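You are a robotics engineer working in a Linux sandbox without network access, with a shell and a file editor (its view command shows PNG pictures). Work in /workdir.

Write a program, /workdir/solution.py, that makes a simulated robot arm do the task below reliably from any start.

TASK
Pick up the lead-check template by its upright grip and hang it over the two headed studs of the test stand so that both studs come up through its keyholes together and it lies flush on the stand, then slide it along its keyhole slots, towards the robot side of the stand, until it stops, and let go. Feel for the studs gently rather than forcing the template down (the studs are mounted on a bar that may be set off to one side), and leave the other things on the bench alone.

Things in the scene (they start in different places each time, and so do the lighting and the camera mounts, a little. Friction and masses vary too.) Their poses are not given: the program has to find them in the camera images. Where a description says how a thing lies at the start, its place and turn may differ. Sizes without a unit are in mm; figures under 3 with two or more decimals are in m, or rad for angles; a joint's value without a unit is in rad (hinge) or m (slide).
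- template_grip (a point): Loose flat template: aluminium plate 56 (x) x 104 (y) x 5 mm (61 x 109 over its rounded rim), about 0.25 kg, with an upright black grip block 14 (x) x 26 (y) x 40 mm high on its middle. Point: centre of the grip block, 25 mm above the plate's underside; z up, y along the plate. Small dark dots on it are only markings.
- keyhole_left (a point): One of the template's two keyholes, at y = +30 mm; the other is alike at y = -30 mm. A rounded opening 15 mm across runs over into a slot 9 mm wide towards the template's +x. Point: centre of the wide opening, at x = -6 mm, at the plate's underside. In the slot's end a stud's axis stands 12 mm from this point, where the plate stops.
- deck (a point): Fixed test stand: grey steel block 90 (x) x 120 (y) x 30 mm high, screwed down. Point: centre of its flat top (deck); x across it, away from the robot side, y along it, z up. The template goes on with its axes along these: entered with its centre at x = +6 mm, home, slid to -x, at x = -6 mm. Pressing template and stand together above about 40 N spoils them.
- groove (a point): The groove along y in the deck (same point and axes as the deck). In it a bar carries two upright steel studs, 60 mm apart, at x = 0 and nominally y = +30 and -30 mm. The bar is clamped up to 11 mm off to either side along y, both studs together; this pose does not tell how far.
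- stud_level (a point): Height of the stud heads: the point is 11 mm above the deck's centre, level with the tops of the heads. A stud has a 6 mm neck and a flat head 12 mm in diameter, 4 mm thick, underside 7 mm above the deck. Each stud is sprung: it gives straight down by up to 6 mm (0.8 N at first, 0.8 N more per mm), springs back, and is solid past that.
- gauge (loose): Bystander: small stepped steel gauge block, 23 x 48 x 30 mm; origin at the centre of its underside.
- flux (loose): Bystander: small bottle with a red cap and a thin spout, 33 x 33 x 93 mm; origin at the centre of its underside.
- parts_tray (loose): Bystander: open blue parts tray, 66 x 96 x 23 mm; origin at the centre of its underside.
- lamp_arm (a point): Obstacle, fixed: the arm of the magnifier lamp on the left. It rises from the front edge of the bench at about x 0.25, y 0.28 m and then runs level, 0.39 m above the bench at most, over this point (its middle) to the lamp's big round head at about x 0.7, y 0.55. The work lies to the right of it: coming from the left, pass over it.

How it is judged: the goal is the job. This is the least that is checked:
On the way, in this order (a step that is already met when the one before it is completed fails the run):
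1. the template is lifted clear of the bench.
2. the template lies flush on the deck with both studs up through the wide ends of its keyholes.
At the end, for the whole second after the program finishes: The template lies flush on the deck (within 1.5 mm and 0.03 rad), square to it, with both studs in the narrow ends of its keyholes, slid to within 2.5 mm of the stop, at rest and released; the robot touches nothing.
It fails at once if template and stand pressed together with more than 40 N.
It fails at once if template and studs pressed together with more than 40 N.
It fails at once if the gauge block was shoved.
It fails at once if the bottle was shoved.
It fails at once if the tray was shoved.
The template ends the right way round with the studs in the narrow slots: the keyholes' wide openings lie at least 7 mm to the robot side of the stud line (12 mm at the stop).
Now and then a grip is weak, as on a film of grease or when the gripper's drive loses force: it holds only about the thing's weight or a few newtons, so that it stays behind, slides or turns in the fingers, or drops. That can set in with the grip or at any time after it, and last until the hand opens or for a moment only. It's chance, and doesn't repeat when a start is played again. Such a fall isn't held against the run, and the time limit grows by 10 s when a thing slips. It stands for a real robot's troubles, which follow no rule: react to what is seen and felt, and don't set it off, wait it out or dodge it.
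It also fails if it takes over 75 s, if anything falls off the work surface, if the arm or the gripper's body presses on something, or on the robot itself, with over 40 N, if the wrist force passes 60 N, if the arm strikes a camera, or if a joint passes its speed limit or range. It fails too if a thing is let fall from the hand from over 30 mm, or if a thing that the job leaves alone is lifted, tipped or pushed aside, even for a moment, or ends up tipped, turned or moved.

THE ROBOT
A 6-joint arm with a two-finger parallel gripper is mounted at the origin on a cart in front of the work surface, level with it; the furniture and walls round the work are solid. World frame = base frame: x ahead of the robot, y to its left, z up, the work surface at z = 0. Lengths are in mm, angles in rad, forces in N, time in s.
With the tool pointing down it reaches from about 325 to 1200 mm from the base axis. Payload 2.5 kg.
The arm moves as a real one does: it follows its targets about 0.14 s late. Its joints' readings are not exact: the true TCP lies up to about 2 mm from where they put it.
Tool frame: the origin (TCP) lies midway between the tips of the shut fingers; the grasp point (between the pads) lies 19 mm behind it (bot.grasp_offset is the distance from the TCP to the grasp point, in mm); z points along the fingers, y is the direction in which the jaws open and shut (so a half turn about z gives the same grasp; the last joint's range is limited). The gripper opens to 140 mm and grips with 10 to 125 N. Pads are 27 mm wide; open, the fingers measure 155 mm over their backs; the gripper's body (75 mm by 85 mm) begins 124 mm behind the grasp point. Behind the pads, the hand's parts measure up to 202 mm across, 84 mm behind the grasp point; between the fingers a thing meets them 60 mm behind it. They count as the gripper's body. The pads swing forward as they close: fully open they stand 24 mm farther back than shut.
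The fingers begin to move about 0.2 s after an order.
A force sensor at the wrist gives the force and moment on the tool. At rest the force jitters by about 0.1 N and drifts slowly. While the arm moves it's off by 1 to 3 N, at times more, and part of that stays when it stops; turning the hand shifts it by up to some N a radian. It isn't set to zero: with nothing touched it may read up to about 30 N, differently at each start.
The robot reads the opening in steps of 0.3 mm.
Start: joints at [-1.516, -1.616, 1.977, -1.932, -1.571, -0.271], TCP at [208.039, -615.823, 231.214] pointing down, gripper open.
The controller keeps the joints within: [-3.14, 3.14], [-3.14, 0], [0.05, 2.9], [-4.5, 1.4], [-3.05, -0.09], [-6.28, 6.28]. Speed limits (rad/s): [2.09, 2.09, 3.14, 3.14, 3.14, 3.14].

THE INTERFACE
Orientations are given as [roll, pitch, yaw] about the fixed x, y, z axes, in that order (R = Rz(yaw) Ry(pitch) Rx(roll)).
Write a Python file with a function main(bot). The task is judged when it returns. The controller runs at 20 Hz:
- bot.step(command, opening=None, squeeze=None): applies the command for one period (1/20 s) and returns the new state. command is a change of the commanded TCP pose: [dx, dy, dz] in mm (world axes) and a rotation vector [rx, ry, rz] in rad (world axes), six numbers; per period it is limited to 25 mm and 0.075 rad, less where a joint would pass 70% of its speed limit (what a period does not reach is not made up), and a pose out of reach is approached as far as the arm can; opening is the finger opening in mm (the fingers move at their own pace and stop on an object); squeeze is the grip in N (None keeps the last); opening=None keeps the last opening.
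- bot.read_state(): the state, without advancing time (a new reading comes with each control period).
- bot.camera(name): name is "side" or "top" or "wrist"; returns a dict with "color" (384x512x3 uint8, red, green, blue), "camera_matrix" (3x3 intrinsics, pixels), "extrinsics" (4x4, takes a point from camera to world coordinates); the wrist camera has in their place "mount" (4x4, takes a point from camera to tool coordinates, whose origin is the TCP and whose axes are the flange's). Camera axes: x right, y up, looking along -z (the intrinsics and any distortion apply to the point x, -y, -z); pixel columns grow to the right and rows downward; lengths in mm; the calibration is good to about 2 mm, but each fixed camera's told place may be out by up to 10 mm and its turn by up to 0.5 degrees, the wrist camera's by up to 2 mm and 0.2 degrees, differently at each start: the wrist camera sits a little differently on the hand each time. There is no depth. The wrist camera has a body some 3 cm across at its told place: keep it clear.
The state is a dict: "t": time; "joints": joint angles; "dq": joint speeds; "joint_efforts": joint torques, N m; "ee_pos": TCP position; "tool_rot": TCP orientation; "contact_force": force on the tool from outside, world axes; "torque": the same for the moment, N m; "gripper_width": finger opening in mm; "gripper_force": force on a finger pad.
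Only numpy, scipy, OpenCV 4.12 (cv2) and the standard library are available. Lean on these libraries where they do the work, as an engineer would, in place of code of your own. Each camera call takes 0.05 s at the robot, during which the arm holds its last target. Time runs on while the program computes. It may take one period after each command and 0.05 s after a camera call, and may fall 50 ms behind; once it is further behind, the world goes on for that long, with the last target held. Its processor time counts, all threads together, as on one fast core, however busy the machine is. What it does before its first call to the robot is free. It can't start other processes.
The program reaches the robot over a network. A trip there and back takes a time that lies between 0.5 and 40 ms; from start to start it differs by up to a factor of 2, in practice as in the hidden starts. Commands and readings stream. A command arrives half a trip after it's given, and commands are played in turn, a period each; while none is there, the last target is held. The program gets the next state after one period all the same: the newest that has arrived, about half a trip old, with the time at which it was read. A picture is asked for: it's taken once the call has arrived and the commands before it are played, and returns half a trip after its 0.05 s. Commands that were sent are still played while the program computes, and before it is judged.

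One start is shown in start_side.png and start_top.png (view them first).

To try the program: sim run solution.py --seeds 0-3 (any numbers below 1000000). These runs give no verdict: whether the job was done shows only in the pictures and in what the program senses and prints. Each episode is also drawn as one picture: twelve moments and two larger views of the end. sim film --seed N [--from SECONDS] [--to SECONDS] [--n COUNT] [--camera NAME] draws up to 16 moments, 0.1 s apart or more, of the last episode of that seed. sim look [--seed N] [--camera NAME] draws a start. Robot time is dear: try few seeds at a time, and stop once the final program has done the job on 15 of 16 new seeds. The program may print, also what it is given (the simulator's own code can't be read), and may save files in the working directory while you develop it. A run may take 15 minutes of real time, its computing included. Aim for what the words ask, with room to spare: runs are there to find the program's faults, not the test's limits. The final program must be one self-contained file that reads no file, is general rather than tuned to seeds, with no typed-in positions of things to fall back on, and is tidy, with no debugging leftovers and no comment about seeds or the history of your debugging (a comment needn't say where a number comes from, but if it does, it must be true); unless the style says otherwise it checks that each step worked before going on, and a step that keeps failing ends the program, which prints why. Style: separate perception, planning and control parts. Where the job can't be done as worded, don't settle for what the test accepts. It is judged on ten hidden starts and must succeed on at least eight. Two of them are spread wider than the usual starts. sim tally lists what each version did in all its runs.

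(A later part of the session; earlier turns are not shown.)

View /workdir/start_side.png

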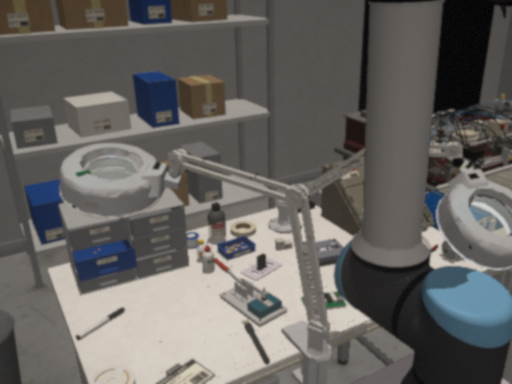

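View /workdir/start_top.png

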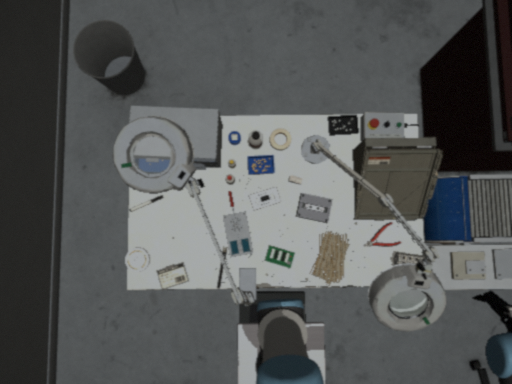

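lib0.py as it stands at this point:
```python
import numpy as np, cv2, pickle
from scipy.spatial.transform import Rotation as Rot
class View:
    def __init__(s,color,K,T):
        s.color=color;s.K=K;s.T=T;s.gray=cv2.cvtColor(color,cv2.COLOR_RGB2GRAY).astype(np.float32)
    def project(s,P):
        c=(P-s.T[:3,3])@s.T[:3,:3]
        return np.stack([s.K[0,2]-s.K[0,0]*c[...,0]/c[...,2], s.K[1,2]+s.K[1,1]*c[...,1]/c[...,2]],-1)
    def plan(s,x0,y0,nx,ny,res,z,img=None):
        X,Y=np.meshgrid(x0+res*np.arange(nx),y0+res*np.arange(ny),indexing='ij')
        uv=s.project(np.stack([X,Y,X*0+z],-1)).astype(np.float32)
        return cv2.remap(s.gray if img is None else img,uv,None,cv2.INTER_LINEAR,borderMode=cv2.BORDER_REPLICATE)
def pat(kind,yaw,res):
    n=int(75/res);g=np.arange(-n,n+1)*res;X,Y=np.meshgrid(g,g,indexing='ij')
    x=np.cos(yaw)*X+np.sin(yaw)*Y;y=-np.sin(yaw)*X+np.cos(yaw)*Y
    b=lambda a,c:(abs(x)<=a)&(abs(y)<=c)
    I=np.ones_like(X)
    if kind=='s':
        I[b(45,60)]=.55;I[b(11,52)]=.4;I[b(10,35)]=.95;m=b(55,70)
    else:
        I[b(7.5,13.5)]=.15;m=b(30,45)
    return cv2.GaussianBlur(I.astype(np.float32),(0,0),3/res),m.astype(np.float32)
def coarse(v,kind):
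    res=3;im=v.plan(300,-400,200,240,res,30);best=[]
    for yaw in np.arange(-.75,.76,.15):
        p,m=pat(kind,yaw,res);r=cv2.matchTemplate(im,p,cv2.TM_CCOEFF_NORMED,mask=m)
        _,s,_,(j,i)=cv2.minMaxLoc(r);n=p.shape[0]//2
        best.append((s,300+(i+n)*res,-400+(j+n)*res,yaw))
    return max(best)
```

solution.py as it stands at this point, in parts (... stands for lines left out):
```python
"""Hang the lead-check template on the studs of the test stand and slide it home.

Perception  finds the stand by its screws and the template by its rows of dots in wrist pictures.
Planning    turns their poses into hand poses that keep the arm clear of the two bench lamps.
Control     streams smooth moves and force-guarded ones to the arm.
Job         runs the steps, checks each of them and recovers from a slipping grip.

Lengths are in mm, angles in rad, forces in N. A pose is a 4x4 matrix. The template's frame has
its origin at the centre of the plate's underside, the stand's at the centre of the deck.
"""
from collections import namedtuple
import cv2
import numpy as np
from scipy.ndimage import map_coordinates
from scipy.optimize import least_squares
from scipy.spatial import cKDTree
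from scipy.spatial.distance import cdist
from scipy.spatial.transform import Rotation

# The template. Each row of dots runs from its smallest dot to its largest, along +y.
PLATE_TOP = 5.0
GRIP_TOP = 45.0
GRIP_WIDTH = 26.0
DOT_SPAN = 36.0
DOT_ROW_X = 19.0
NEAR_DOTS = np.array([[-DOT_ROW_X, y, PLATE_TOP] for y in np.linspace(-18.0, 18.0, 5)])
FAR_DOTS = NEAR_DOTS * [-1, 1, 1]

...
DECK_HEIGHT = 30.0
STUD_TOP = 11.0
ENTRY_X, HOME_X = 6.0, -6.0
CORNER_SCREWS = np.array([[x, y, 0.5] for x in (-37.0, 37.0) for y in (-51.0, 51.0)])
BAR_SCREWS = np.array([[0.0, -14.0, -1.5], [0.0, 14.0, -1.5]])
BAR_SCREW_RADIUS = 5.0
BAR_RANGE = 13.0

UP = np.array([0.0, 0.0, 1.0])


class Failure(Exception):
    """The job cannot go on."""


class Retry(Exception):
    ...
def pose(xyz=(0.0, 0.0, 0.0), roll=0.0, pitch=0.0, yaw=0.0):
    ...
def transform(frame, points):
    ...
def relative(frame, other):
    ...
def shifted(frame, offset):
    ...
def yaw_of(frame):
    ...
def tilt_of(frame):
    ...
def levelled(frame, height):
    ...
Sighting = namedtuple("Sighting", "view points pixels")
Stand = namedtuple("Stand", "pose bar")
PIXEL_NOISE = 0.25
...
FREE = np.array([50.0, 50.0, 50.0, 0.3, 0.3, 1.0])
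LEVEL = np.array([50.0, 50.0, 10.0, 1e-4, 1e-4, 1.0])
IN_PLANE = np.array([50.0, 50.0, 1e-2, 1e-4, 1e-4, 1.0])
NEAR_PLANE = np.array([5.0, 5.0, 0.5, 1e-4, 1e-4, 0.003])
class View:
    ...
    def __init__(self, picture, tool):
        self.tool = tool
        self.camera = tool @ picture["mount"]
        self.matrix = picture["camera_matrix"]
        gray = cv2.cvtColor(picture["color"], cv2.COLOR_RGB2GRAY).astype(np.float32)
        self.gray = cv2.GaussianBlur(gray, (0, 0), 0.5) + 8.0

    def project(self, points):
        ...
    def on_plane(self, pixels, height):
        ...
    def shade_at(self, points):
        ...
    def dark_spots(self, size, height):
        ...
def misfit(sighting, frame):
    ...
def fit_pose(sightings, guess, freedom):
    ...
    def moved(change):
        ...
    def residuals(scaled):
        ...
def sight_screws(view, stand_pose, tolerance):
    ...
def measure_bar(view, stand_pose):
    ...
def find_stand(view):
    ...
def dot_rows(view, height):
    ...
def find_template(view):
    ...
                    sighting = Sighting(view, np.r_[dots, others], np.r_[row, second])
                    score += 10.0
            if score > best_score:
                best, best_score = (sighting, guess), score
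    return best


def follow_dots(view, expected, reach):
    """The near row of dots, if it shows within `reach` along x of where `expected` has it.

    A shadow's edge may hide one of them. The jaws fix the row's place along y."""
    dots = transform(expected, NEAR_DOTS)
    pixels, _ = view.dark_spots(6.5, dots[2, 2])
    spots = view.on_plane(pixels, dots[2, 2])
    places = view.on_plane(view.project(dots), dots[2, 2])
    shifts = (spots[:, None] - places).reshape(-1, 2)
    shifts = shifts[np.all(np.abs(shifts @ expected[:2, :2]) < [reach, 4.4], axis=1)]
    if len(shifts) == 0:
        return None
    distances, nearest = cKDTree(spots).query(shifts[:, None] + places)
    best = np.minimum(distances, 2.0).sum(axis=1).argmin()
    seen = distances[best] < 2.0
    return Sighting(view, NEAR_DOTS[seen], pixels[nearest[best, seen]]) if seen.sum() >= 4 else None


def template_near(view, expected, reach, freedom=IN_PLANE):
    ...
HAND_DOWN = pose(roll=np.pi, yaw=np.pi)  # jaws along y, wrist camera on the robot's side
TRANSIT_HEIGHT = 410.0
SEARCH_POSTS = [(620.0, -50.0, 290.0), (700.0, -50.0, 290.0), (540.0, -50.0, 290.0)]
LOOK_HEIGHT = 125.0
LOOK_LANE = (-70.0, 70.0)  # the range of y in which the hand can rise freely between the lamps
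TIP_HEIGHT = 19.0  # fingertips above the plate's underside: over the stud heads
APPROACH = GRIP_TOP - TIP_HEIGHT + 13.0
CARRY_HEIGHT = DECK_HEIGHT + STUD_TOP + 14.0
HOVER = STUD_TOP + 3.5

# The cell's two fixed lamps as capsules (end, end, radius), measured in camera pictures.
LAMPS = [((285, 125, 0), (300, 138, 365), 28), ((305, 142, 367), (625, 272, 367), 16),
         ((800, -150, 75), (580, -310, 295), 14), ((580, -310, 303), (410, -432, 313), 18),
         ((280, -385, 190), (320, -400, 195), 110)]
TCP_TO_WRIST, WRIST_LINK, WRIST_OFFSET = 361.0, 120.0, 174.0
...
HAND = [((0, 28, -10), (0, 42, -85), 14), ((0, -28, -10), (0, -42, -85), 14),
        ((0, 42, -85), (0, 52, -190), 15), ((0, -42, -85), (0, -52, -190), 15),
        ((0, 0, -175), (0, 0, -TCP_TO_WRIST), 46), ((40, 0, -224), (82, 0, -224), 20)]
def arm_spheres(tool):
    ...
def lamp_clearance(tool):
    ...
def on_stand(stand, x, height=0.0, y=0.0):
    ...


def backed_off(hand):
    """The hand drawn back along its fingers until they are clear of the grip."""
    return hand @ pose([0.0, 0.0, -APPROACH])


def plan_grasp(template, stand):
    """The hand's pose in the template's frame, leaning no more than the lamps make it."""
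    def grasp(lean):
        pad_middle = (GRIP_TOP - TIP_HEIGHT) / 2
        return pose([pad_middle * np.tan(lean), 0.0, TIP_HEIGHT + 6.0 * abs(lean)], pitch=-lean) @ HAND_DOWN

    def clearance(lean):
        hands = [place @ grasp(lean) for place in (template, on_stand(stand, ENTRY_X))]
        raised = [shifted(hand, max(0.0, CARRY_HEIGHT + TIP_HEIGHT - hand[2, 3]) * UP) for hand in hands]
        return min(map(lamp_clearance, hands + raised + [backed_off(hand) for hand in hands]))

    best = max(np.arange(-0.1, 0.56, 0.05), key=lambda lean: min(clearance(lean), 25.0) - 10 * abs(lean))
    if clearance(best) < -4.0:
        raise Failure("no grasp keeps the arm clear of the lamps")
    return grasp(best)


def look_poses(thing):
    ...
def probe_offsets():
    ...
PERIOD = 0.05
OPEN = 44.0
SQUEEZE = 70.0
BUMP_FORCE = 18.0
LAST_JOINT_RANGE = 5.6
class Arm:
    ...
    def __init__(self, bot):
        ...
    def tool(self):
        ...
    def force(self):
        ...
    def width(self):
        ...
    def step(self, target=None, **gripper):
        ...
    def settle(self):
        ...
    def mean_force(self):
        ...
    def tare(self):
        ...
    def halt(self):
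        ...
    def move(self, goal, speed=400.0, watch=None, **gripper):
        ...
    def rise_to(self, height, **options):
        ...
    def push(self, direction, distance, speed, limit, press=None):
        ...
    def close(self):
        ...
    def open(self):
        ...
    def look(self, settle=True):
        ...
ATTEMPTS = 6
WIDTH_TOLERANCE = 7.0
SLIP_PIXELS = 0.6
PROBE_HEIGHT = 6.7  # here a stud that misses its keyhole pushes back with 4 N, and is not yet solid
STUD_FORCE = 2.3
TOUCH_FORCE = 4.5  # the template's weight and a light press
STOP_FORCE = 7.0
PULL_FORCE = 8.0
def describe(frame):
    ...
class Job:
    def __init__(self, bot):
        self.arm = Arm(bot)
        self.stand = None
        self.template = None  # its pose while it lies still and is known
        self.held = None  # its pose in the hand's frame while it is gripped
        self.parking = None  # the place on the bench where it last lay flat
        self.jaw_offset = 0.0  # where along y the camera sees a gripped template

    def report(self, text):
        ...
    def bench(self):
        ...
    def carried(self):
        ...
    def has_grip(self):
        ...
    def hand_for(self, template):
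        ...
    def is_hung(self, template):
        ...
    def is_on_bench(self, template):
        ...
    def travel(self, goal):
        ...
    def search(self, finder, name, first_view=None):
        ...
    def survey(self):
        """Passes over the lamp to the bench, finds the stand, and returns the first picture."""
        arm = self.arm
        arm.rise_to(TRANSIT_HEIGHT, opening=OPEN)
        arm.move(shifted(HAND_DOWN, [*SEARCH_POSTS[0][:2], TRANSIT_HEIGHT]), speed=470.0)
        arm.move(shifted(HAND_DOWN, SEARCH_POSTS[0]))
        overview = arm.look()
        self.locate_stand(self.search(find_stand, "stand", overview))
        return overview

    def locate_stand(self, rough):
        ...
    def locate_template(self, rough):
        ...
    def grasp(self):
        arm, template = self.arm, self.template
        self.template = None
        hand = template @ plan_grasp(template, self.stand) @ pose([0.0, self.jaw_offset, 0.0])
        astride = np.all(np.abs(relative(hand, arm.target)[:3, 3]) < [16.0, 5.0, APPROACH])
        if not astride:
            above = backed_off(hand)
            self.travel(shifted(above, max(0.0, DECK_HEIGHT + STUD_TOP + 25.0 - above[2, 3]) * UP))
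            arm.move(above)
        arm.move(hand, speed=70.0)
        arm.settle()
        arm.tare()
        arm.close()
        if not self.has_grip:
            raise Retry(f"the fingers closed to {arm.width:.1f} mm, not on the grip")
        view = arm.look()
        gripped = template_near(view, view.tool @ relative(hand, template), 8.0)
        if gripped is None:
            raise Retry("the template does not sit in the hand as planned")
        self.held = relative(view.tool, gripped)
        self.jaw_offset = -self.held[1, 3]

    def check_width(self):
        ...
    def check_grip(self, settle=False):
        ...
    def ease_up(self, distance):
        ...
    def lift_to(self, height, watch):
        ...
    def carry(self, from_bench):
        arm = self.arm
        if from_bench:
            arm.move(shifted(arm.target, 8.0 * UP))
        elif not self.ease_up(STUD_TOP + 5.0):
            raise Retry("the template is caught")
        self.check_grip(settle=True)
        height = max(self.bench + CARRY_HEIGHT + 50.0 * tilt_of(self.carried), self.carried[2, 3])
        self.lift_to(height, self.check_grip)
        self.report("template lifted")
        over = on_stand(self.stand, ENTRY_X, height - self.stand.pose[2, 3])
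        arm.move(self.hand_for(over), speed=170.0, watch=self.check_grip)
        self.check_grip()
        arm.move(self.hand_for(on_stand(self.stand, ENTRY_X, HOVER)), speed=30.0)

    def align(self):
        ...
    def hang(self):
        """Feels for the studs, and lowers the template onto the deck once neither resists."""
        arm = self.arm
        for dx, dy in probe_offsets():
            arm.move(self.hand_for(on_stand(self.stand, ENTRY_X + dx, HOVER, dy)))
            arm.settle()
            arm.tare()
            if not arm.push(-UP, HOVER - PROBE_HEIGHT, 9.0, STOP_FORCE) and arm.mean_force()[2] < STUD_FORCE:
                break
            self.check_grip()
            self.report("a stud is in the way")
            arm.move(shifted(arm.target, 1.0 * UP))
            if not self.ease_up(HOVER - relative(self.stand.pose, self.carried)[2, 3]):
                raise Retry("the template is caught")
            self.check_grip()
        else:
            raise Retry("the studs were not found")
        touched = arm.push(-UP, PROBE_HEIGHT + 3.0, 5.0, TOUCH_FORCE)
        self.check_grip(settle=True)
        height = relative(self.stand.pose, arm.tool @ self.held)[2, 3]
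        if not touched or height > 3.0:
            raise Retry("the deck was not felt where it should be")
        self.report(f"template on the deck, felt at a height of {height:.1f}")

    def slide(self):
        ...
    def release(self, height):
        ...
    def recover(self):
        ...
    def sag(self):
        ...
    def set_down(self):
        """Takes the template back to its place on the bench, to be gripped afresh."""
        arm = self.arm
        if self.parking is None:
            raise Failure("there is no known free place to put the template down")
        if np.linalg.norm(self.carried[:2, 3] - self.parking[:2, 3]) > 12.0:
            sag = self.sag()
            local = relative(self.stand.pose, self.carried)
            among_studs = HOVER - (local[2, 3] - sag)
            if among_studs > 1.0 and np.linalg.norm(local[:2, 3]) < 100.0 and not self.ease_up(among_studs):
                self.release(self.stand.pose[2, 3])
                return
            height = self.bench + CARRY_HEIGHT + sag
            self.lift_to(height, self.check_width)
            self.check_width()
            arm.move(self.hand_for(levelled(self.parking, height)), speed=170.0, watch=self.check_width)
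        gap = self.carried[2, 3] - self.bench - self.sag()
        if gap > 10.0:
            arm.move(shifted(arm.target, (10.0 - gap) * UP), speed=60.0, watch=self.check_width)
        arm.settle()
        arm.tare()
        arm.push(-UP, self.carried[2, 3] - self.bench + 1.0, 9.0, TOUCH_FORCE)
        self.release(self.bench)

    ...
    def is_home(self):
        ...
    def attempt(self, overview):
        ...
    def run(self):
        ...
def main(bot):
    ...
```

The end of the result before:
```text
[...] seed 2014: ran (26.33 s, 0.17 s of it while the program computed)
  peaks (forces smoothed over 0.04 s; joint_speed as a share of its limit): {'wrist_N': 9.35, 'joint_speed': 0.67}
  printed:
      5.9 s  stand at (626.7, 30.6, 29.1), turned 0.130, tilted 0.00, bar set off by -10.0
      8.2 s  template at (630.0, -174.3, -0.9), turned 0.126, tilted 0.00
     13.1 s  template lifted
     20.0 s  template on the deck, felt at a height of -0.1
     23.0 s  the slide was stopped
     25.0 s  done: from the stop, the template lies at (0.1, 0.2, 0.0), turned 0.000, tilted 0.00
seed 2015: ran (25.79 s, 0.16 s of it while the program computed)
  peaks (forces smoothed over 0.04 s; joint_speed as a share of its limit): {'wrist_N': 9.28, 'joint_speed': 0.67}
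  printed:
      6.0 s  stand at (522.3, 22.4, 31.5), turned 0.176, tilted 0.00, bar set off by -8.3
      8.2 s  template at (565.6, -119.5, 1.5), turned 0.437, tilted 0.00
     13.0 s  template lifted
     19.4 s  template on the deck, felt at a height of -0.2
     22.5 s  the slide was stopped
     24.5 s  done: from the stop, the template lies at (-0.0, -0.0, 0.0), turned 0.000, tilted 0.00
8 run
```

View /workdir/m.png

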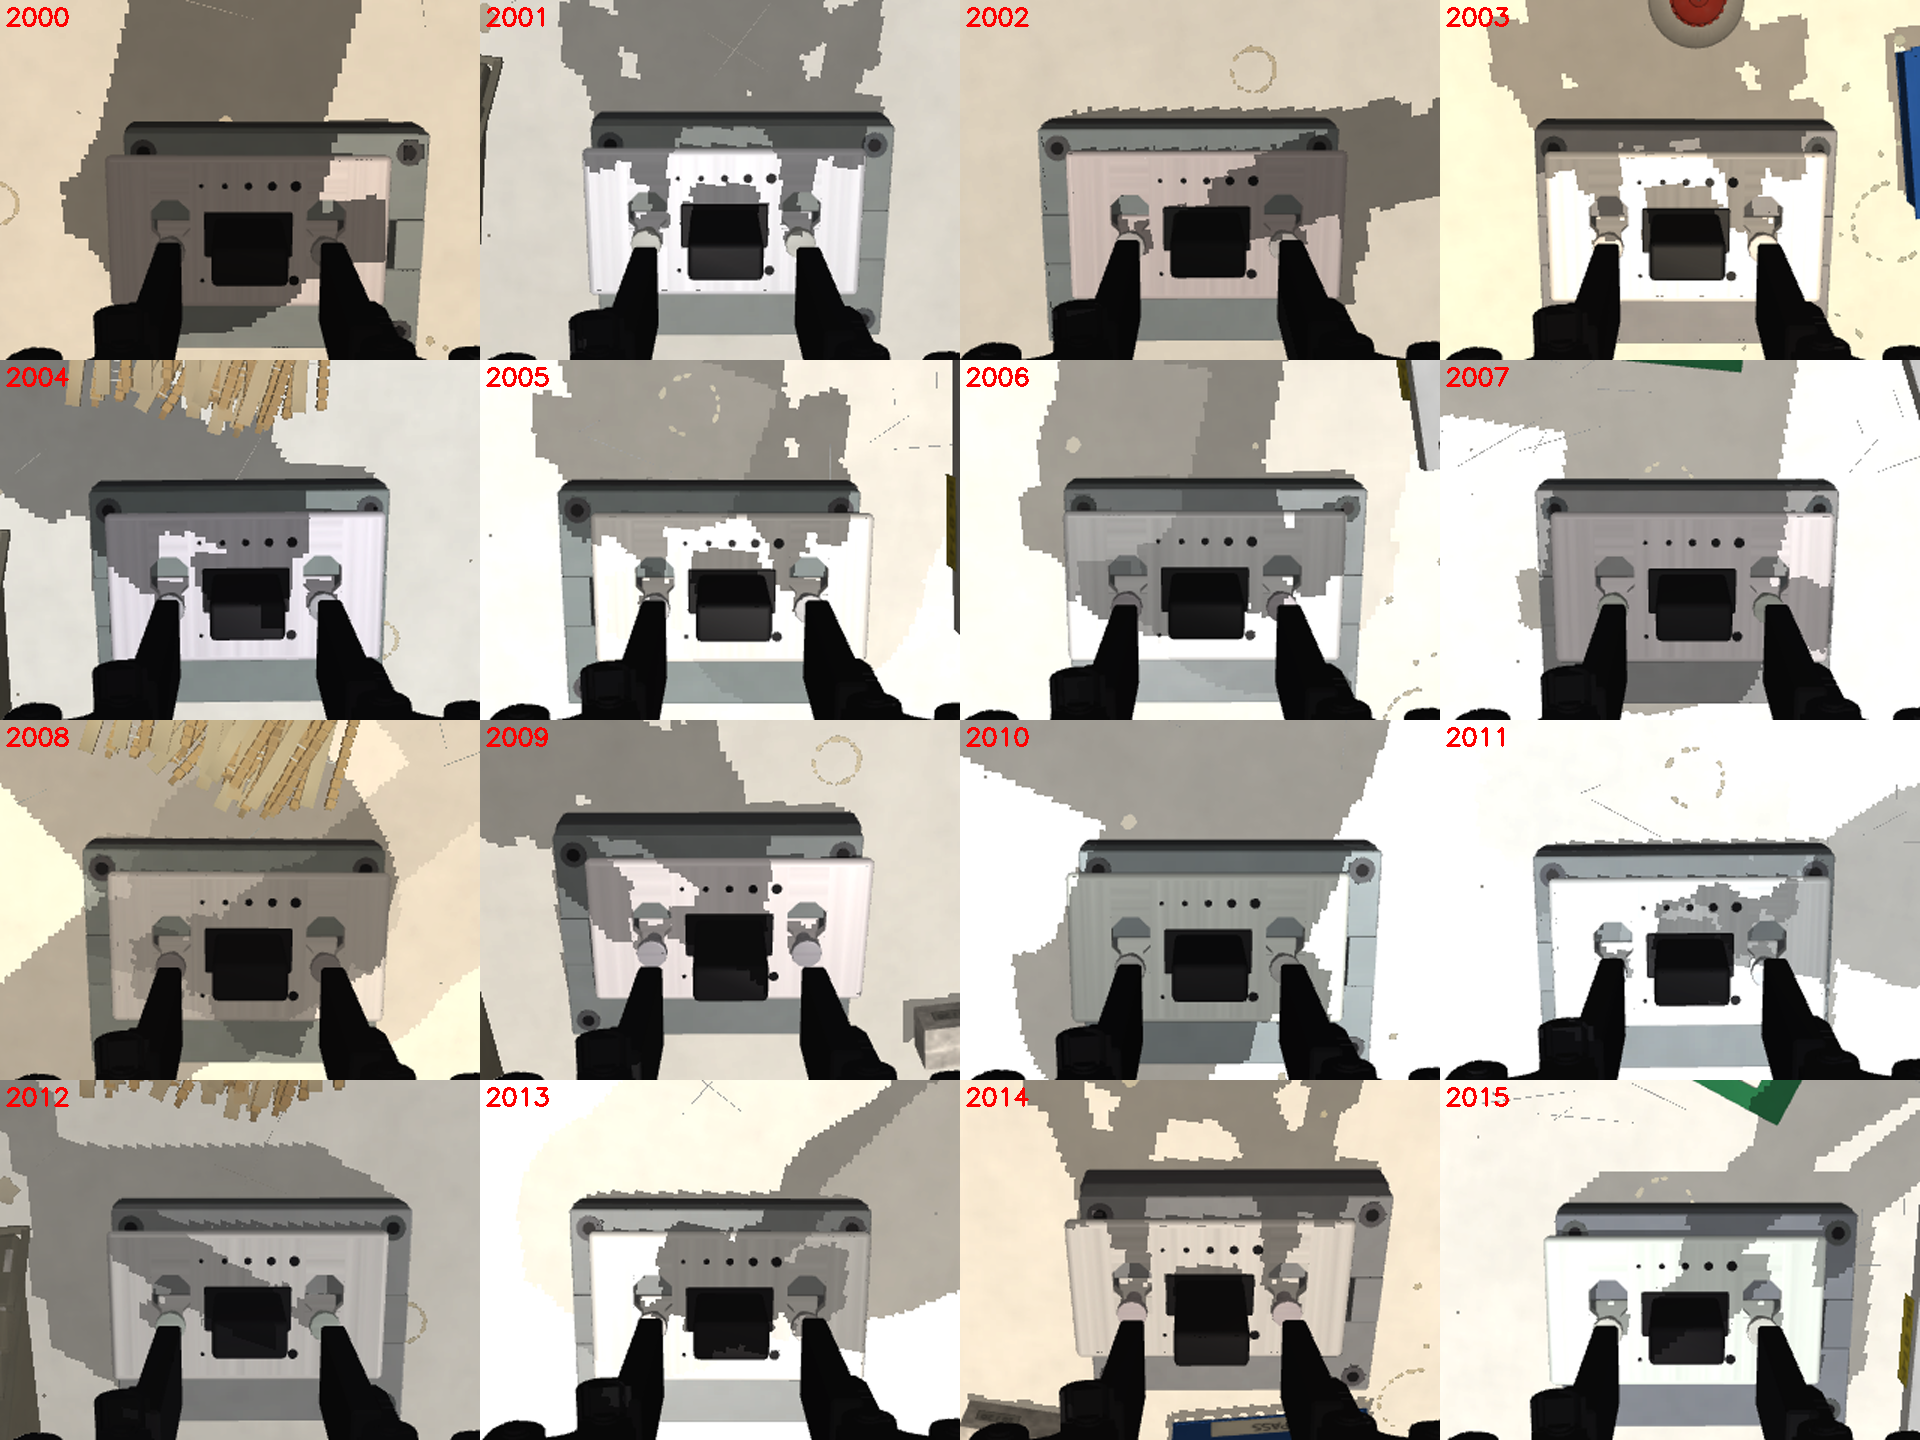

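```bash
cd /workdir; sim look --seed 2003 --camera top >/dev/null; cat > t8.py <<'E'
from lib0 import *
D=pickle.load(open('d_630_-169.pk','rb'))['top']
ref=cv2.cvtColor(D['color'],cv2.COLOR_RGB2GRAY)
sift=cv2.SIFT_create();m=np.zeros_like(ref);m[105:290,130:400]=255;m[150:230,220:345]=0
up=lambda a:cv2.resize(a,None,fx=2,fy=2,interpolation=cv2.INTER_CUBIC)
k0,d0=sift.detectAndCompute(up(ref),up(m));out=[]
R=list(np.load('dist.npy'))+[np.array([2003,676,37.6,-.136,0,584.4,-128.2,-.156,0])]
for r in R:
    s=int(r[0])
    if r[2]<-300 or r[1]>690: continue
    c=cv2.imread(f'pics/look_{s}.png')[...,::-1].copy();g=cv2.cvtColor(c,cv2.COLOR_RGB2GRAY)
    k,d=sift.detectAndCompute(up(g),None);M=[a for a,b in cv2.BFMatcher().knnMatch(d0,d,k=2) if a.distance<.75*b.distance]
    A,_=cv2.estimateAffinePartial2D(np.array([k[a.trainIdx].pt for a in M])/2,np.array([k0[a.queryIdx].pt for a in M])/2,ransacReprojThreshold=1)
    c=cv2.warpAffine(c,A,(512,384));v=View(c,D['K'],D['T'])
    P=v.plan(480,-200,150,200,2,75,c).astype(float);red=(P[...,0]>1.6*P[...,1:].max(2))&(P[...,0]>60)
    pts=np.argwhere(red)*2+[480+15.5,-200-7];best=1e9
    for u in np.linspace(0,1,20):
        ce=r[5:7]*(1-u)+(r[1:3]+[6,0])*u;a=r[7]*(1-u)+r[3]*u;l=(pts-ce)@np.array([[np.cos(a),-np.sin(a)],[np.sin(a),np.cos(a)]])
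        dd=np.linalg.norm(np.clip(abs(l)-[30.5,54.5],0,None),axis=1)
        if len(dd) and dd.min()<best:best=dd.min();bp=pts[dd.argmin()];bu=u
    out.append([s,best,*bp,bu])
out=np.array(out);np.set_printoptions(precision=1,suppress=True);print(out[out[:,1].argsort()[:12]])
E
python3 t8.py
```

```text
[ WARN:0@14.290] global loadsave.cpp:275 findDecoder imread_('pics/look_2003.png'): can't open/read file: check file path/integrity
Traceback (most recent call last):
  File "/workdir/t8.py", line 11, in <module>
    c=cv2.imread(f'pics/look_{s}.png')[...,::-1].copy();g=cv2.cvtColor(c,cv2.COLOR_RGB2GRAY)
      ~~~~~~~~~~~~~~~~~~~~~~~~~~~~~~~~^^^^^^^^^^
TypeError: 'NoneType' object is not subscriptable
```

```bash
cd /workdir; f=$(ls -t pics/look_* | head -1); echo $f; cp $f pics/look_2003.png; python3 t8.py
```

```text
pics/look_131.png
[[2003.    35.1  591.5   49.     0.6]
 [  46.    49.4  677.5  145.     0. ]
 [  14.    53.8  691.5  145.     1. ]
 [  19.    57.7  667.5  121.     1. ]
 [  47.    60.3  595.5  165.     0. ]
 [  87.    66.   679.5  135.     1. ]
 [  97.    68.7  659.5  151.     0. ]
 [   1.    70.1  595.5  165.     0. ]
 [ 101.    70.5  589.5  167.     0. ]
 [  62.    70.9  685.5  161.     1. ]
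 [  69.    72.5  665.5  149.     0. ]
 [  99.    72.7  687.5  149.     1. ]]
```

```bash
cd /workdir; python3 - <<'E'
s=open('solution.py').read()
def rep(a,b):
    global s
    assert a in s,a
    s=s.replace(a,b)
rep("PLATE_TOP = 5.0\n","PLATE_HALF = np.array([30.5, 54.5])\nPLATE_TOP = 5.0\n")
rep("UP = np.array","# The bottle, the only loose thing that is taller than the stand.\nBOTTLE_HEIGHT = 93.0\nCAP_HEIGHT = 75.0\n\nUP = np.array")
rep("finds the stand by its screws and the template by its rows of dots in wrist pictures.","finds, in wrist pictures, the stand by its screws, the template by its rows of dots\n            and the bottle by its red cap.")
rep("keep the arm clear of the two bench lamps.","keep clear of the bottle and the two lamps.")
rep('''        gray = cv2.cvtColor(picture["color"], cv2''','''        self.color = picture["color"]
        gray = cv2.cvtColor(self.color, cv2''')
rep("def follow_dots(",'''def find_red(view):
    """World points of everything red, taken to be at the height of the bottle's cap."""
    color = view.color.astype(np.float32)
    red = (color[..., 0] > 1.8 * color[..., 1:].max(axis=2)) & (color[..., 0] > 40.0)
    red = cv2.morphologyEx(red.astype(np.uint8), cv2.MORPH_OPEN, np.ones((3, 3), np.uint8))
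    points = view.on_plane(np.argwhere(red.T), CAP_HEIGHT)
    return np.c_[points, np.full(len(points), CAP_HEIGHT)]


def follow_dots(''')
rep("CARRY_HEIGHT = DECK_HEIGHT + STUD_TOP + 14.0\n","LOW_CARRY = DECK_HEIGHT + STUD_TOP + 14.0\nHIGH_CARRY = BOTTLE_HEIGHT + 14.0\nCAP_BERTH = 40.0\n")
rep("def plan_grasp(template, stand):",'''def plan_carry_height(template, stand, red_points):
    """Low, so that a fall does little harm, unless the bottle stands near the template's way."""
    goal = on_stand(stand, ENTRY_X)
    turn = yaw_of(relative(goal, template))
    for share in np.linspace(0.0, 1.0, 20):
        place = pose(share * template[:3, 3] + (1 - share) * goal[:3, 3], yaw=yaw_of(goal) + share * turn)
        outside = np.abs(transform(np.linalg.inv(place), red_points)[:, :2]) - PLATE_HALF
        if np.any(np.linalg.norm(np.clip(outside, 0.0, None), axis=1) < CAP_BERTH):
            return HIGH_CARRY
    return LOW_CARRY


def plan_grasp(template, stand, carry_height):''')
rep('''        raised = [shifted(hand, max(0.0, CARRY_HEIGHT + TIP_HEIGHT - hand[2, 3]) * UP) for hand in hands]
''','''        raised = [shifted(hand, share * max(0.0, carry_height + TIP_HEIGHT - hand[2, 3]) * UP)
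                  for hand in hands for share in (0.5, 1.0)]
''')
rep("        self.template = None  # its pose","        self.red_points = None\n        self.carry_height = LOW_CARRY\n        self.template = None  # its pose")
rep("        self.locate_stand(self.search","        self.red_points = find_red(overview)\n        self.locate_stand(self.search")
rep("        hand = template @ plan_grasp(template, self.stand) @ pose([0.0, self.jaw_offset, 0.0])\n",
"""        self.carry_height = plan_carry_height(template, self.stand, self.red_points)
        grasp = plan_grasp(template, self.stand, self.carry_height)
        hand = template @ grasp @ pose([0.0, self.jaw_offset, 0.0])
""")
rep("max(0.0, DECK_HEIGHT + STUD_TOP + 25.0 - above[2, 3])","max(0.0, self.carry_height + 10.0 - above[2, 3])")
rep("self.bench + CARRY_HEIGHT + 50.0","self.bench + self.carry_height + 50.0")
rep("self.bench + CARRY_HEIGHT + sag","self.bench + self.carry_height + sag")
rep('self.report("template lifted")','self.report(f"template lifted by {height - self.bench:.0f}")')
rep('''        self.check_grip()
        arm.move(self.hand_for(on_stand(self.stand, ENTRY_X, HOVER)), speed=30.0)''','''        if height > self.bench + LOW_CARRY + 1.0:
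            over = on_stand(self.stand, ENTRY_X, LOW_CARRY - DECK_HEIGHT)
            arm.move(self.hand_for(over), speed=60.0, watch=self.check_grip)
        self.check_grip()
        arm.move(self.hand_for(on_stand(self.stand, ENTRY_X, HOVER)), speed=30.0)''')
assert 'CARRY_HEIGHT' not in s
open('solution.py','w').write(s)
E
cat > t9.py <<'E'
import pickle,glob
from solution import *
from scipy.cluster.hierarchy import fclusterdata
for f in sorted(glob.glob('rec/*.pk')):
    p=pickle.load(open(f,'rb'))['pics'][0];v=View(dict(color=p['color'],camera_matrix=p['K'],mount=p['mount']),p['tool'])
    r=find_red(v);c=fclusterdata(r,5,'distance');print(f,[(int((c==k).sum()),*r[c==k,:2].mean(0).round().tolist()) for k in set(c)])
print(plan_carry_height(pose([500,0,0]),Stand(pose([600,-100,30]),0),np.zeros((0,3))), find_red(View(dict(color=p['color']*0,camera_matrix=p['K'],mount=p['mount']),p['tool'])).shape)
E
python3 t9.py; awk 'length>110' solution.py; sim run solution.py --seeds 2003,102
```

```text
rec/-0.2_-1.5.pk [(147, 884.0, -351.0), (625, 611.0, 169.0), (167, 682.0, 174.0)]
rec/-3.5_2.3.pk [(156, 884.0, -350.0), (680, 611.0, 169.0), (224, 688.0, 166.0)]
rec/-5.5_-0.6.pk [(155, 884.0, -351.0), (616, 609.0, 168.0), (166, 679.0, 180.0)]
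rec/0.6_-3.8.pk [(125, 884.0, -353.0), (717, 609.0, 165.0), (199, 632.0, 212.0)]
rec/0.6_-4.4.pk [(125, 884.0, -353.0), (511, 609.0, 167.0), (106, 683.0, 166.0)]
rec/2.2_0.1.pk [(140, 883.0, -352.0), (717, 609.0, 167.0), (247, 646.0, 209.0)]
rec/4.6_-3.7.pk [(195, 882.0, -350.0), (716, 608.0, 167.0), (222, 683.0, 163.0)]
rec/5.5_1.4.pk [(124, 885.0, -352.0), (553, 611.0, 170.0), (120, 660.0, 142.0)]
rec/81.56_-4.47.pk [(140, 884.0, -352.0), (719, 611.0, 169.0), (233, 683.0, 198.0)]
rec/81.56_-4.48.pk [(195, 882.0, -350.0), (716, 608.0, 167.0), (222, 683.0, 163.0)]
55.0 (0, 3)
seed 2003: ran (29.11 s, 0.17 s of it while the program computed)
  peaks (forces smoothed over 0.04 s; joint_speed as a share of its limit): {'wrist_N': 8.57, 'joint_speed': 0.67}
  printed:
      6.1 s  stand at (676.0, 37.6, 28.6), turned -0.136, tilted 0.00, bar set off by 0.2
      8.4 s  template at (584.4, -128.2, -1.4), turned -0.156, tilted 0.00
     13.7 s  template lifted by 107
     22.6 s  template on the deck, felt at a height of 1.1
     25.7 s  the slide was stopped
     27.8 s  done: from the stop, the template lies at (0.3, 0.1, 0.0), turned -0.002, tilted 0.00
seed 102: ran (26.99 s)
  peaks (forces smoothed over 0.04 s; joint_speed as a share of its limit): {'wrist_N': 9.7, 'joint_speed': 0.67}
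  printed:
      6.0 s  stand at (660.3, -202.1, 30.2), turned 0.029, tilted 0.00, bar set off by 9.4
      9.0 s  template at (571.7, -43.7, 0.2), turned -0.251, tilted 0.00
     13.9 s  template lifted by 55
     20.6 s  template on the deck, felt at a height of 0.5
     23.6 s  the slide was stopped
     25.7 s  done: from the stop, the template lies at (0.3, 0.1, -0.0), turned 0.007, tilted 0.00
seed 102 drawn, picture: /workdir/pics/film_41_102.png
seed 2003 drawn, picture: /workdir/pics/film_41_2003.png
2 run
```

```bash
cd /workdir; md5sum solution.py; (sim run solution.py --seeds 3000-3007; sim run solution.py --seeds 3008-3015) | grep -v -e drawn -e printed; python3 - <<'E'
import cv2,glob,numpy as np
ims=[]
for s in range(3000,3016):
    f=sorted(glob.glob(f'pics/film_*_{s}.png'))[-1];im=cv2.imread(f)[675:,:600][90:330,140:460]
    im=cv2.resize(im,None,fx=1.5,fy=1.5,interpolation=2);cv2.putText(im,str(s),(5,25),0,.8,(0,0,255),2);ims.append(im)
cv2.imwrite('m.png',np.vstack([np.hstack(ims[i:i+4]) for i in range(0,16,4)]))
E
sim tally | tail -30
```

View /workdir/m.png

```text
fbb3d389414fe72e28b8ec1320febd60  solution.py
seed 3000: ran (26.17 s, 0.06 s of it while the program computed)
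  peaks (forces smoothed over 0.04 s; joint_speed as a share of its limit): {'wrist_N': 9.25, 'joint_speed': 0.67}
      5.9 s  stand at (608.1, 36.5, 29.9), turned 0.189, tilted 0.00, bar set off by -8.7
      8.1 s  template at (595.8, -149.9, -0.1), turned 0.361, tilted 0.00
     12.9 s  template lifted by 55
     19.7 s  template on the deck, felt at a height of 0.1
     22.8 s  the slide was stopped
     24.8 s  done: from the stop, the template lies at (0.0, 0.0, 0.0), turned -0.003, tilted 0.00
seed 3001: ran (26.17 s, 0.07 s of it while the program computed)
  peaks (forces smoothed over 0.04 s; joint_speed as a share of its limit): {'wrist_N': 9.74, 'joint_speed': 0.67}
      5.9 s  stand at (615.5, -179.0, 33.1), turned -0.094, tilted 0.00, bar set off by 5.1
      8.1 s  template at (516.4, -4.6, 3.1), turned -0.422, tilted 0.00
     12.8 s  template lifted by 55
     19.7 s  template on the deck, felt at a height of 0.9
     22.8 s  the slide was stopped
     24.9 s  done: from the stop, the template lies at (-0.0, -0.1, 0.0), turned -0.006, tilted 0.00
seed 3002: ran (26.9 s, 0.07 s of it while the program computed)
  peaks (forces smoothed over 0.04 s; joint_speed as a share of its limit): {'wrist_N': 9.53, 'joint_speed': 0.67}
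      6.0 s  stand at (624.1, -170.1, 32.7), turned 0.109, tilted 0.00, bar set off by -7.5
      8.3 s  template at (523.1, 7.5, 2.7), turned -0.186, tilted 0.00
     13.1 s  template lifted by 55
     20.4 s  template on the deck, felt at a height of 1.3
     23.6 s  the slide was stopped
     25.6 s  done: from the stop, the template lies at (0.1, -0.0, 0.0), turned -0.003, tilted 0.00
seed 3003: ran (25.52 s, 0.11 s of it while the program computed)
  peaks (forces smoothed over 0.04 s; joint_speed as a share of its limit): {'wrist_N': 9.61, 'joint_speed': 0.67}
      5.9 s  stand at (610.2, -175.4, 32.0), turned 0.018, tilted 0.00, bar set off by -5.1
      8.0 s  template at (531.5, -26.0, 2.0), turned -0.033, tilted 0.00
     12.6 s  template lifted by 55
     19.1 s  template on the deck, felt at a height of 1.0
     22.3 s  the slide was stopped
     24.2 s  done: from the stop, the template lies at (0.0, 0.1, 0.0), turned -0.001, tilted 0.00
seed 3004: ran (25.74 s)
  peaks (forces smoothed over 0.04 s; joint_speed as a share of its limit): {'wrist_N': 10.95, 'joint_speed': 0.67}
      5.8 s  stand at (516.6, -24.9, 31.0), turned -0.163, tilted 0.00, bar set off by 8.6
      8.1 s  template at (610.8, -119.6, 1.0), turned -0.201, tilted 0.00
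     12.9 s  template lifted by 55
     19.3 s  template on the deck, felt at a height of -0.4
     22.4 s  the slide was stopped
     24.4 s  done: from the stop, the template lies at (-0.2, 0.0, -0.0), turned 0.000, tilted 0.00
seed 3005: ran (27.38 s, 0.07 s of it while the program computed)
  peaks (forces smoothed over 0.04 s; joint_speed as a share of its limit): {'wrist_N': 8.67, 'joint_speed': 0.67}
      6.0 s  stand at (666.8, -29.4, 32.2), turned -0.042, tilted 0.00, bar set off by 3.2
      8.2 s  template at (551.2, -175.7, 2.2), turned 0.056, tilted 0.00
     13.2 s  template lifted by 55
     20.6 s  template on the deck, felt at a height of -0.0
     24.0 s  the slide was stopped
     26.0 s  done: from the stop, the template lies at (-1.0, 0.1, -0.0), turned 0.006, tilted 0.00
seed 3006: ran (26.19 s, 0.06 s of it while the program computed)
  peaks (forces smoothed over 0.04 s; joint_speed as a share of its limit): {'wrist_N': 9.19, 'joint_speed': 0.67}
      5.9 s  stand at (606.7, 26.7, 31.4), turned 0.129, tilted 0.00, bar set off by 3.7
      8.2 s  template at (540.8, -116.5, 1.4), turned 0.008, tilted 0.00
     13.1 s  template lifted by 55
     19.7 s  template on the deck, felt at a height of 0.7
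     22.9 s  the slide was stopped
     24.9 s  done: from the stop, the template lies at (-0.1, -0.0, 0.0), turned 0.000, tilted 0.00
seed 3007: ran (26.32 s, 0.13 s of it while the program computed)
  peaks (forces smoothed over 0.04 s; joint_speed as a share of its limit): {'wrist_N': 9.46, 'joint_speed': 0.67}
      6.1 s  stand at (560.1, 11.7, 29.3), turned -0.212, tilted 0.00, bar set off by -9.7
      8.3 s  template at (554.9, -137.7, -0.7), turned -0.084, tilted 0.00
     13.3 s  template lifted by 55
     20.0 s  template on the deck, felt at a height of -1.4
     23.0 s  the slide was stopped
     25.0 s  done: from the stop, the template lies at (0.1, 0.1, 0.0), turned 0.002, tilted 0.00
8 run
seed 3008: ran (25.9 s, 0.07 s of it while the program computed)
  peaks (forces smoothed over 0.04 s; joint_speed as a share of its limit): {'wrist_N': 8.52, 'joint_speed': 0.67}
      6.0 s  stand at (585.5, -187.5, 31.9), turned -0.063, tilted 0.00, bar set off by -2.0
      8.0 s  template at (564.3, -11.0, 1.9), turned -0.036, tilted 0.00
     12.6 s  template lifted by 55
     19.4 s  template on the deck, felt at a height of 0.6
     22.5 s  the slide was stopped
     24.6 s  done: from the stop, the template lies at (0.0, 0.1, 0.0), turned -0.001, tilted 0.00
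seed 3009: ran (26.32 s)
  peaks (forces smoothed over 0.04 s; joint_speed as a share of its limit): {'wrist_N': 9.08, 'joint_speed': 0.67}
      5.9 s  stand at (600.1, 0.8, 30.9), turned -0.018, tilted 0.00, bar set off by 7.1
      8.0 s  template at (595.2, -174.2, 0.9), turned -0.343, tilted 0.00
     13.0 s  template lifted by 55
     19.8 s  template on the deck, felt at a height of 0.8
     22.9 s  the slide was stopped
     25.0 s  done: from the stop, the template lies at (0.1, 0.1, 0.0), turned -0.005, tilted 0.00
seed 3010: ran (27.04 s, 0.14 s of it while the program computed)
  peaks (forces smoothed over 0.04 s; joint_speed as a share of its limit): {'wrist_N': 8.82, 'joint_speed': 0.67}
      6.0 s  stand at (562.8, 7.7, 31.4), turned 0.176, tilted 0.00, bar set off by 7.6
      8.1 s  template at (567.0, -193.4, 1.4), turned 0.101, tilted 0.00
     13.1 s  template lifted by 55
     20.7 s  template on the deck, felt at a height of -0.3
     23.7 s  the slide was stopped
     25.7 s  done: from the stop, the template lies at (-0.1, 0.1, 0.0), turned 0.003, tilted 0.00
seed 3011: ran (30.45 s, 0.07 s of it while the program computed)
  peaks (forces smoothed over 0.04 s; joint_speed as a share of its limit): {'wrist_N': 17.78, 'joint_speed': 0.67}
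      5.9 s  stand at (600.5, -150.7, 32.2), turned 0.233, tilted 0.00, bar set off by -8.6
      8.1 s  template at (547.1, -4.4, 2.2), turned 0.041, tilted 0.00
     12.2 s  the grip has gone weak
     17.6 s  template lifted by 55
     24.1 s  template on the deck, felt at a height of 1.0
     27.1 s  the slide was stopped
     29.1 s  done: from the stop, the template lies at (0.1, -0.2, -0.0), turned -0.004, tilted 0.00
seed 3012: ran (26.06 s, 0.07 s of it while the program computed)
  peaks (forces smoothed over 0.04 s; joint_speed as a share of its limit): {'wrist_N': 9.07, 'joint_speed': 0.67}
      5.9 s  stand at (640.5, -152.5, 33.1), turned -0.088, tilted 0.00, bar set off by 0.1
      8.2 s  template at (554.8, 28.9, 3.1), turned 0.325, tilted 0.00
     12.8 s  template lifted by 55
     19.6 s  template on the deck, felt at a height of 1.2
     22.8 s  the slide was stopped
     24.7 s  done: from the stop, the template lies at (0.0, -0.1, 0.0), turned 0.002, tilted 0.00
seed 3013: ran (25.48 s, 0.33 s of it while the program computed)
  peaks (forces smoothed over 0.04 s; joint_speed as a share of its limit): {'wrist_N': 8.74, 'joint_speed': 0.67}
      6.1 s  stand at (567.6, -191.7, 29.7), turned -0.139, tilted 0.00, bar set off by -9.7
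      8.1 s  template at (619.9, -52.2, -0.3), turned -0.283, tilted 0.00
     12.7 s  template lifted by 55
     18.9 s  template on the deck, felt at a height of 1.6
     22.2 s  the slide was stopped
     24.2 s  done: from the stop, the template lies at (-0.1, -0.1, 0.0), turned -0.003, tilted 0.00
seed 3014: ran (25.97 s, 0.09 s of it while the program computed)
  peaks (forces smoothed over 0.04 s; joint_speed as a share of its limit): {'wrist_N': 9.22, 'joint_speed': 0.67}
      6.0 s  stand at (624.2, -155.4, 33.1), turned 0.148, tilted 0.00, bar set off by -0.3
      8.2 s  template at (543.0, -15.7, 3.1), turned -0.228, tilted 0.00
     12.9 s  template lifted by 55
     19.3 s  template on the deck, felt at a height of 2.1
     22.6 s  the slide was stopped
     24.6 s  done: from the stop, the template lies at (0.0, 0.1, 0.0), turned -0.004, tilted 0.00
seed 3015: ran (25.7 s)
  peaks (forces smoothed over 0.04 s; joint_speed as a share of its limit): {'wrist_N': 9.28, 'joint_speed': 0.67}
      5.8 s  stand at (550.1, -186.5, 33.1), turned 0.043, tilted 0.00, bar set off by 2.9
      7.8 s  template at (617.3, -19.3, 3.1), turned -0.131, tilted 0.00
     12.4 s  template lifted by 55
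     19.1 s  template on the deck, felt at a height of 0.9
     22.3 s  the slide was stopped
     24.4 s  done: from the stop, the template lies at (-0.0, -0.0, 0.0), turned -0.002, tilted 0.00
8 run
versions 1-5: 5 runs
version 6, dev.py: 4 runs, on seeds 20,23,74,102; peak wrist force 10 N, highest fall 0 mm, largest shift of a thing to be left alone 0 mm
version 7, dev.py: 3 runs, on seeds 11,25,102; peak wrist force 41 N, highest fall 0 mm, largest shift of a thing to be left alone 0 mm
version 8, devA.py: 1 runs, on seeds 1; peak wrist force 14 N, highest fall 0 mm, largest shift of a thing to be left alone 0 mm
version 9, devB.py: 1 runs, on seeds 2; peak wrist force 43 N, highest fall 8 mm, largest shift of a thing to be left alone 0 mm
version 10, devC.py: 1 runs, on seeds 3; peak wrist force 9 N, highest fall 2 mm, largest shift of a thing to be left alone 0 mm
version 11, devE.py: 1 runs, on seeds 4; peak wrist force 9 N, highest fall 0 mm, largest shift of a thing to be left alone 0 mm
version 12, devB.py: 1 runs, on seeds 2; peak wrist force 13 N, highest fall 3 mm, largest shift of a thing to be left alone 0 mm
version 13, devC.py: 1 runs, on seeds 3; peak wrist force 10 N, highest fall 1 mm, largest shift of a thing to be left alone 0 mm
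version 14, solution.py: 4 runs, on seeds 1000-1003; peak wrist force 10 N, highest fall 0 mm, largest shift of a thing to be left alone 0 mm
version 15, dev.py: 1 runs, on seeds 38; peak wrist force 9 N, highest fall 0 mm, largest shift of a thing to be left alone 0 mm
version 16, solution.py: 16 runs, on seeds 2000-2015; peak wrist force 10 N, highest fall 0 mm, largest shift of a thing to be left alone 0 mm
version 17, solution.py as it stands: 18 runs, on seeds 102,2003,3000-3015; peak wrist force 18 N, highest fall 0 mm, largest shift of a thing to be left alone 0 mm
```

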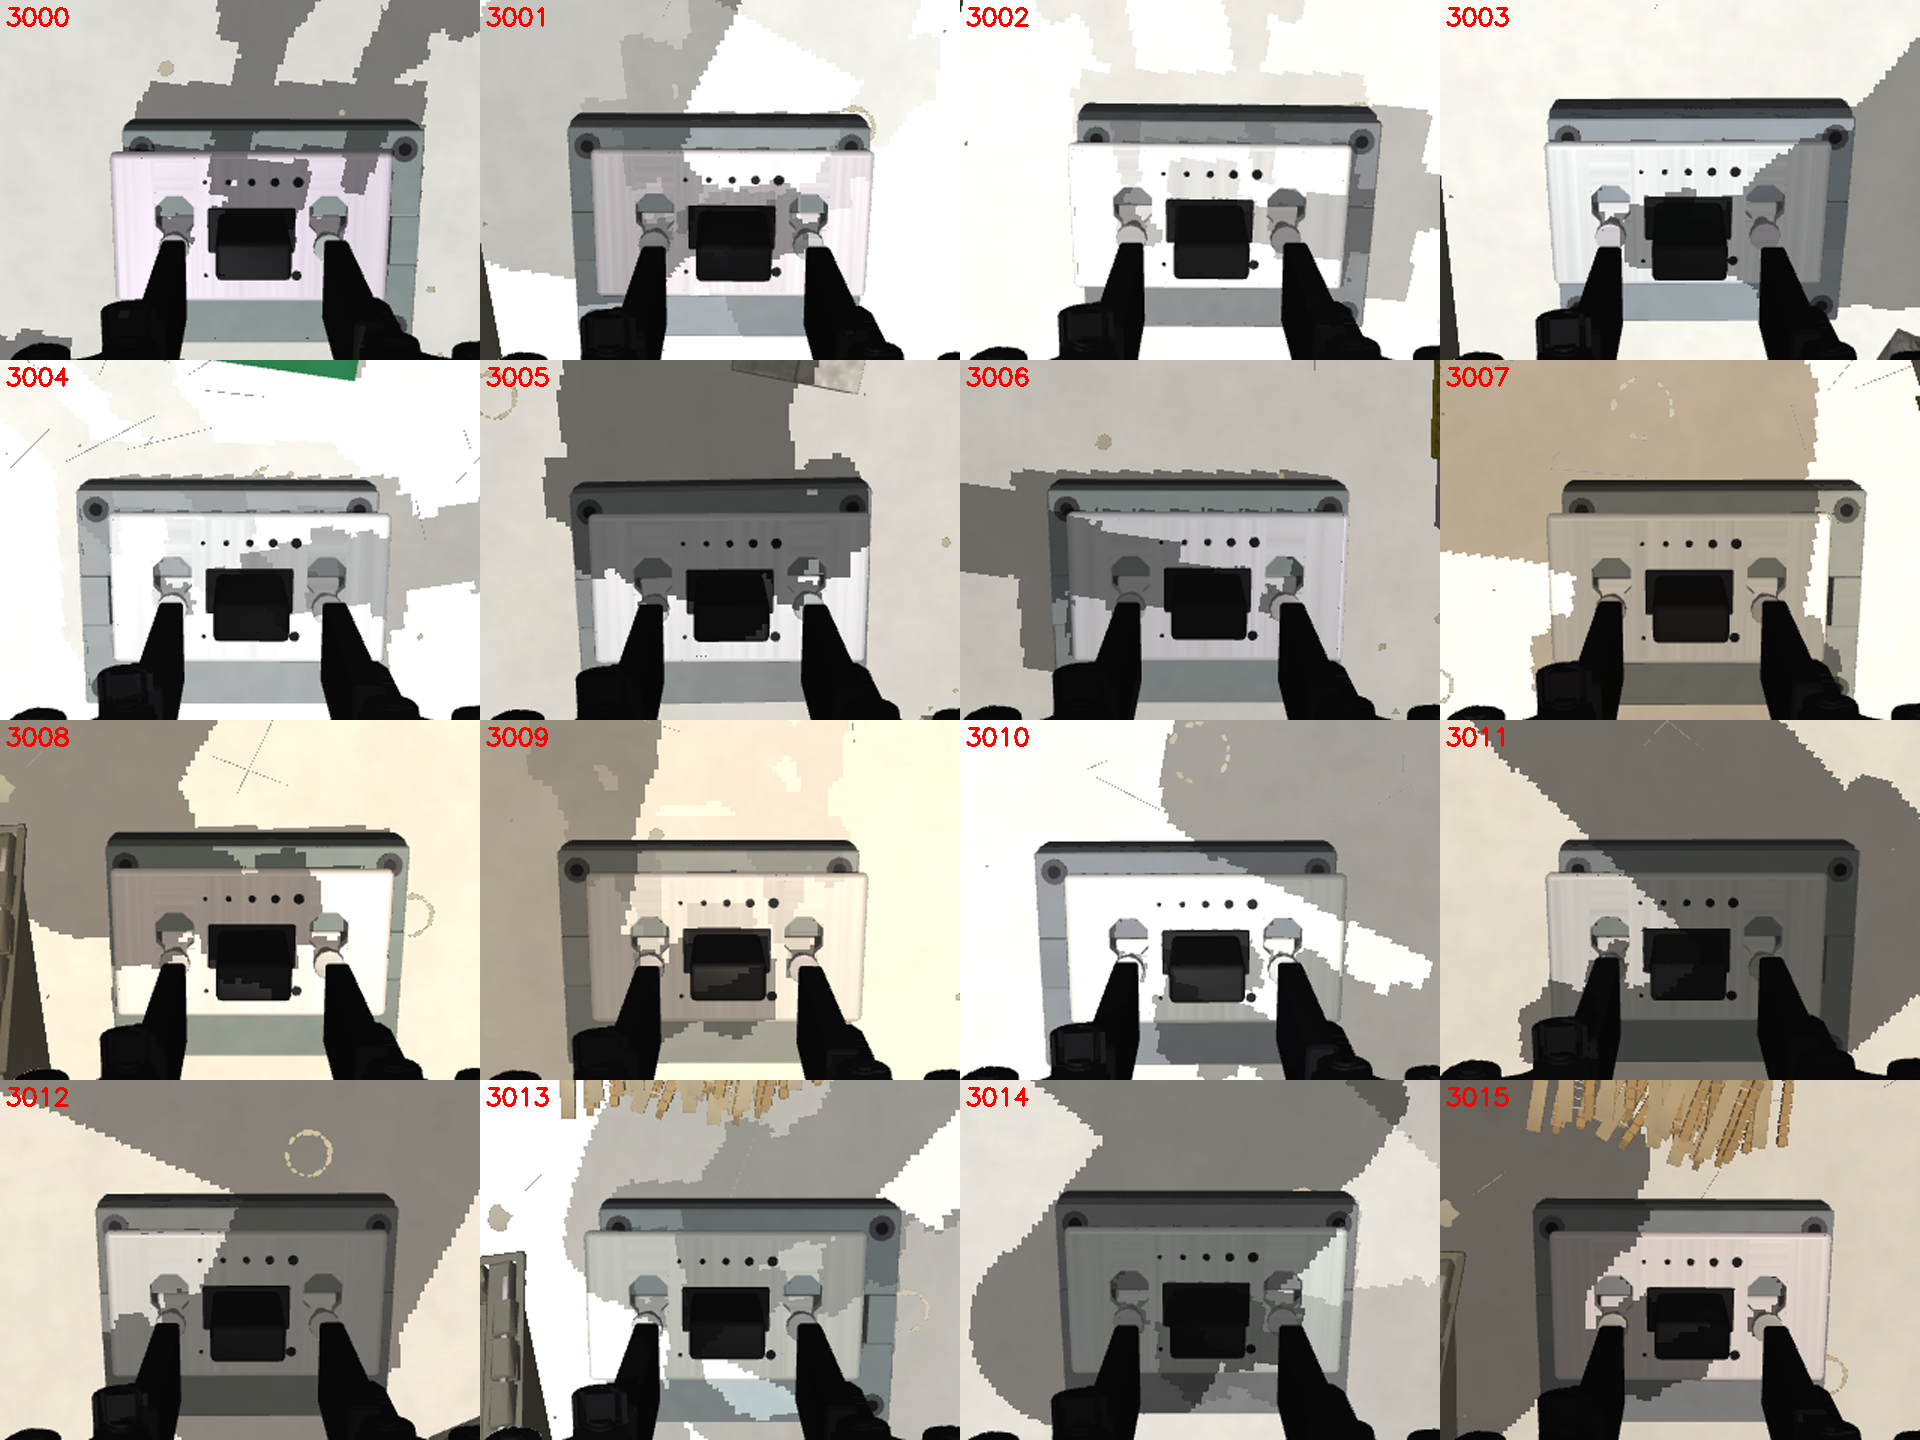

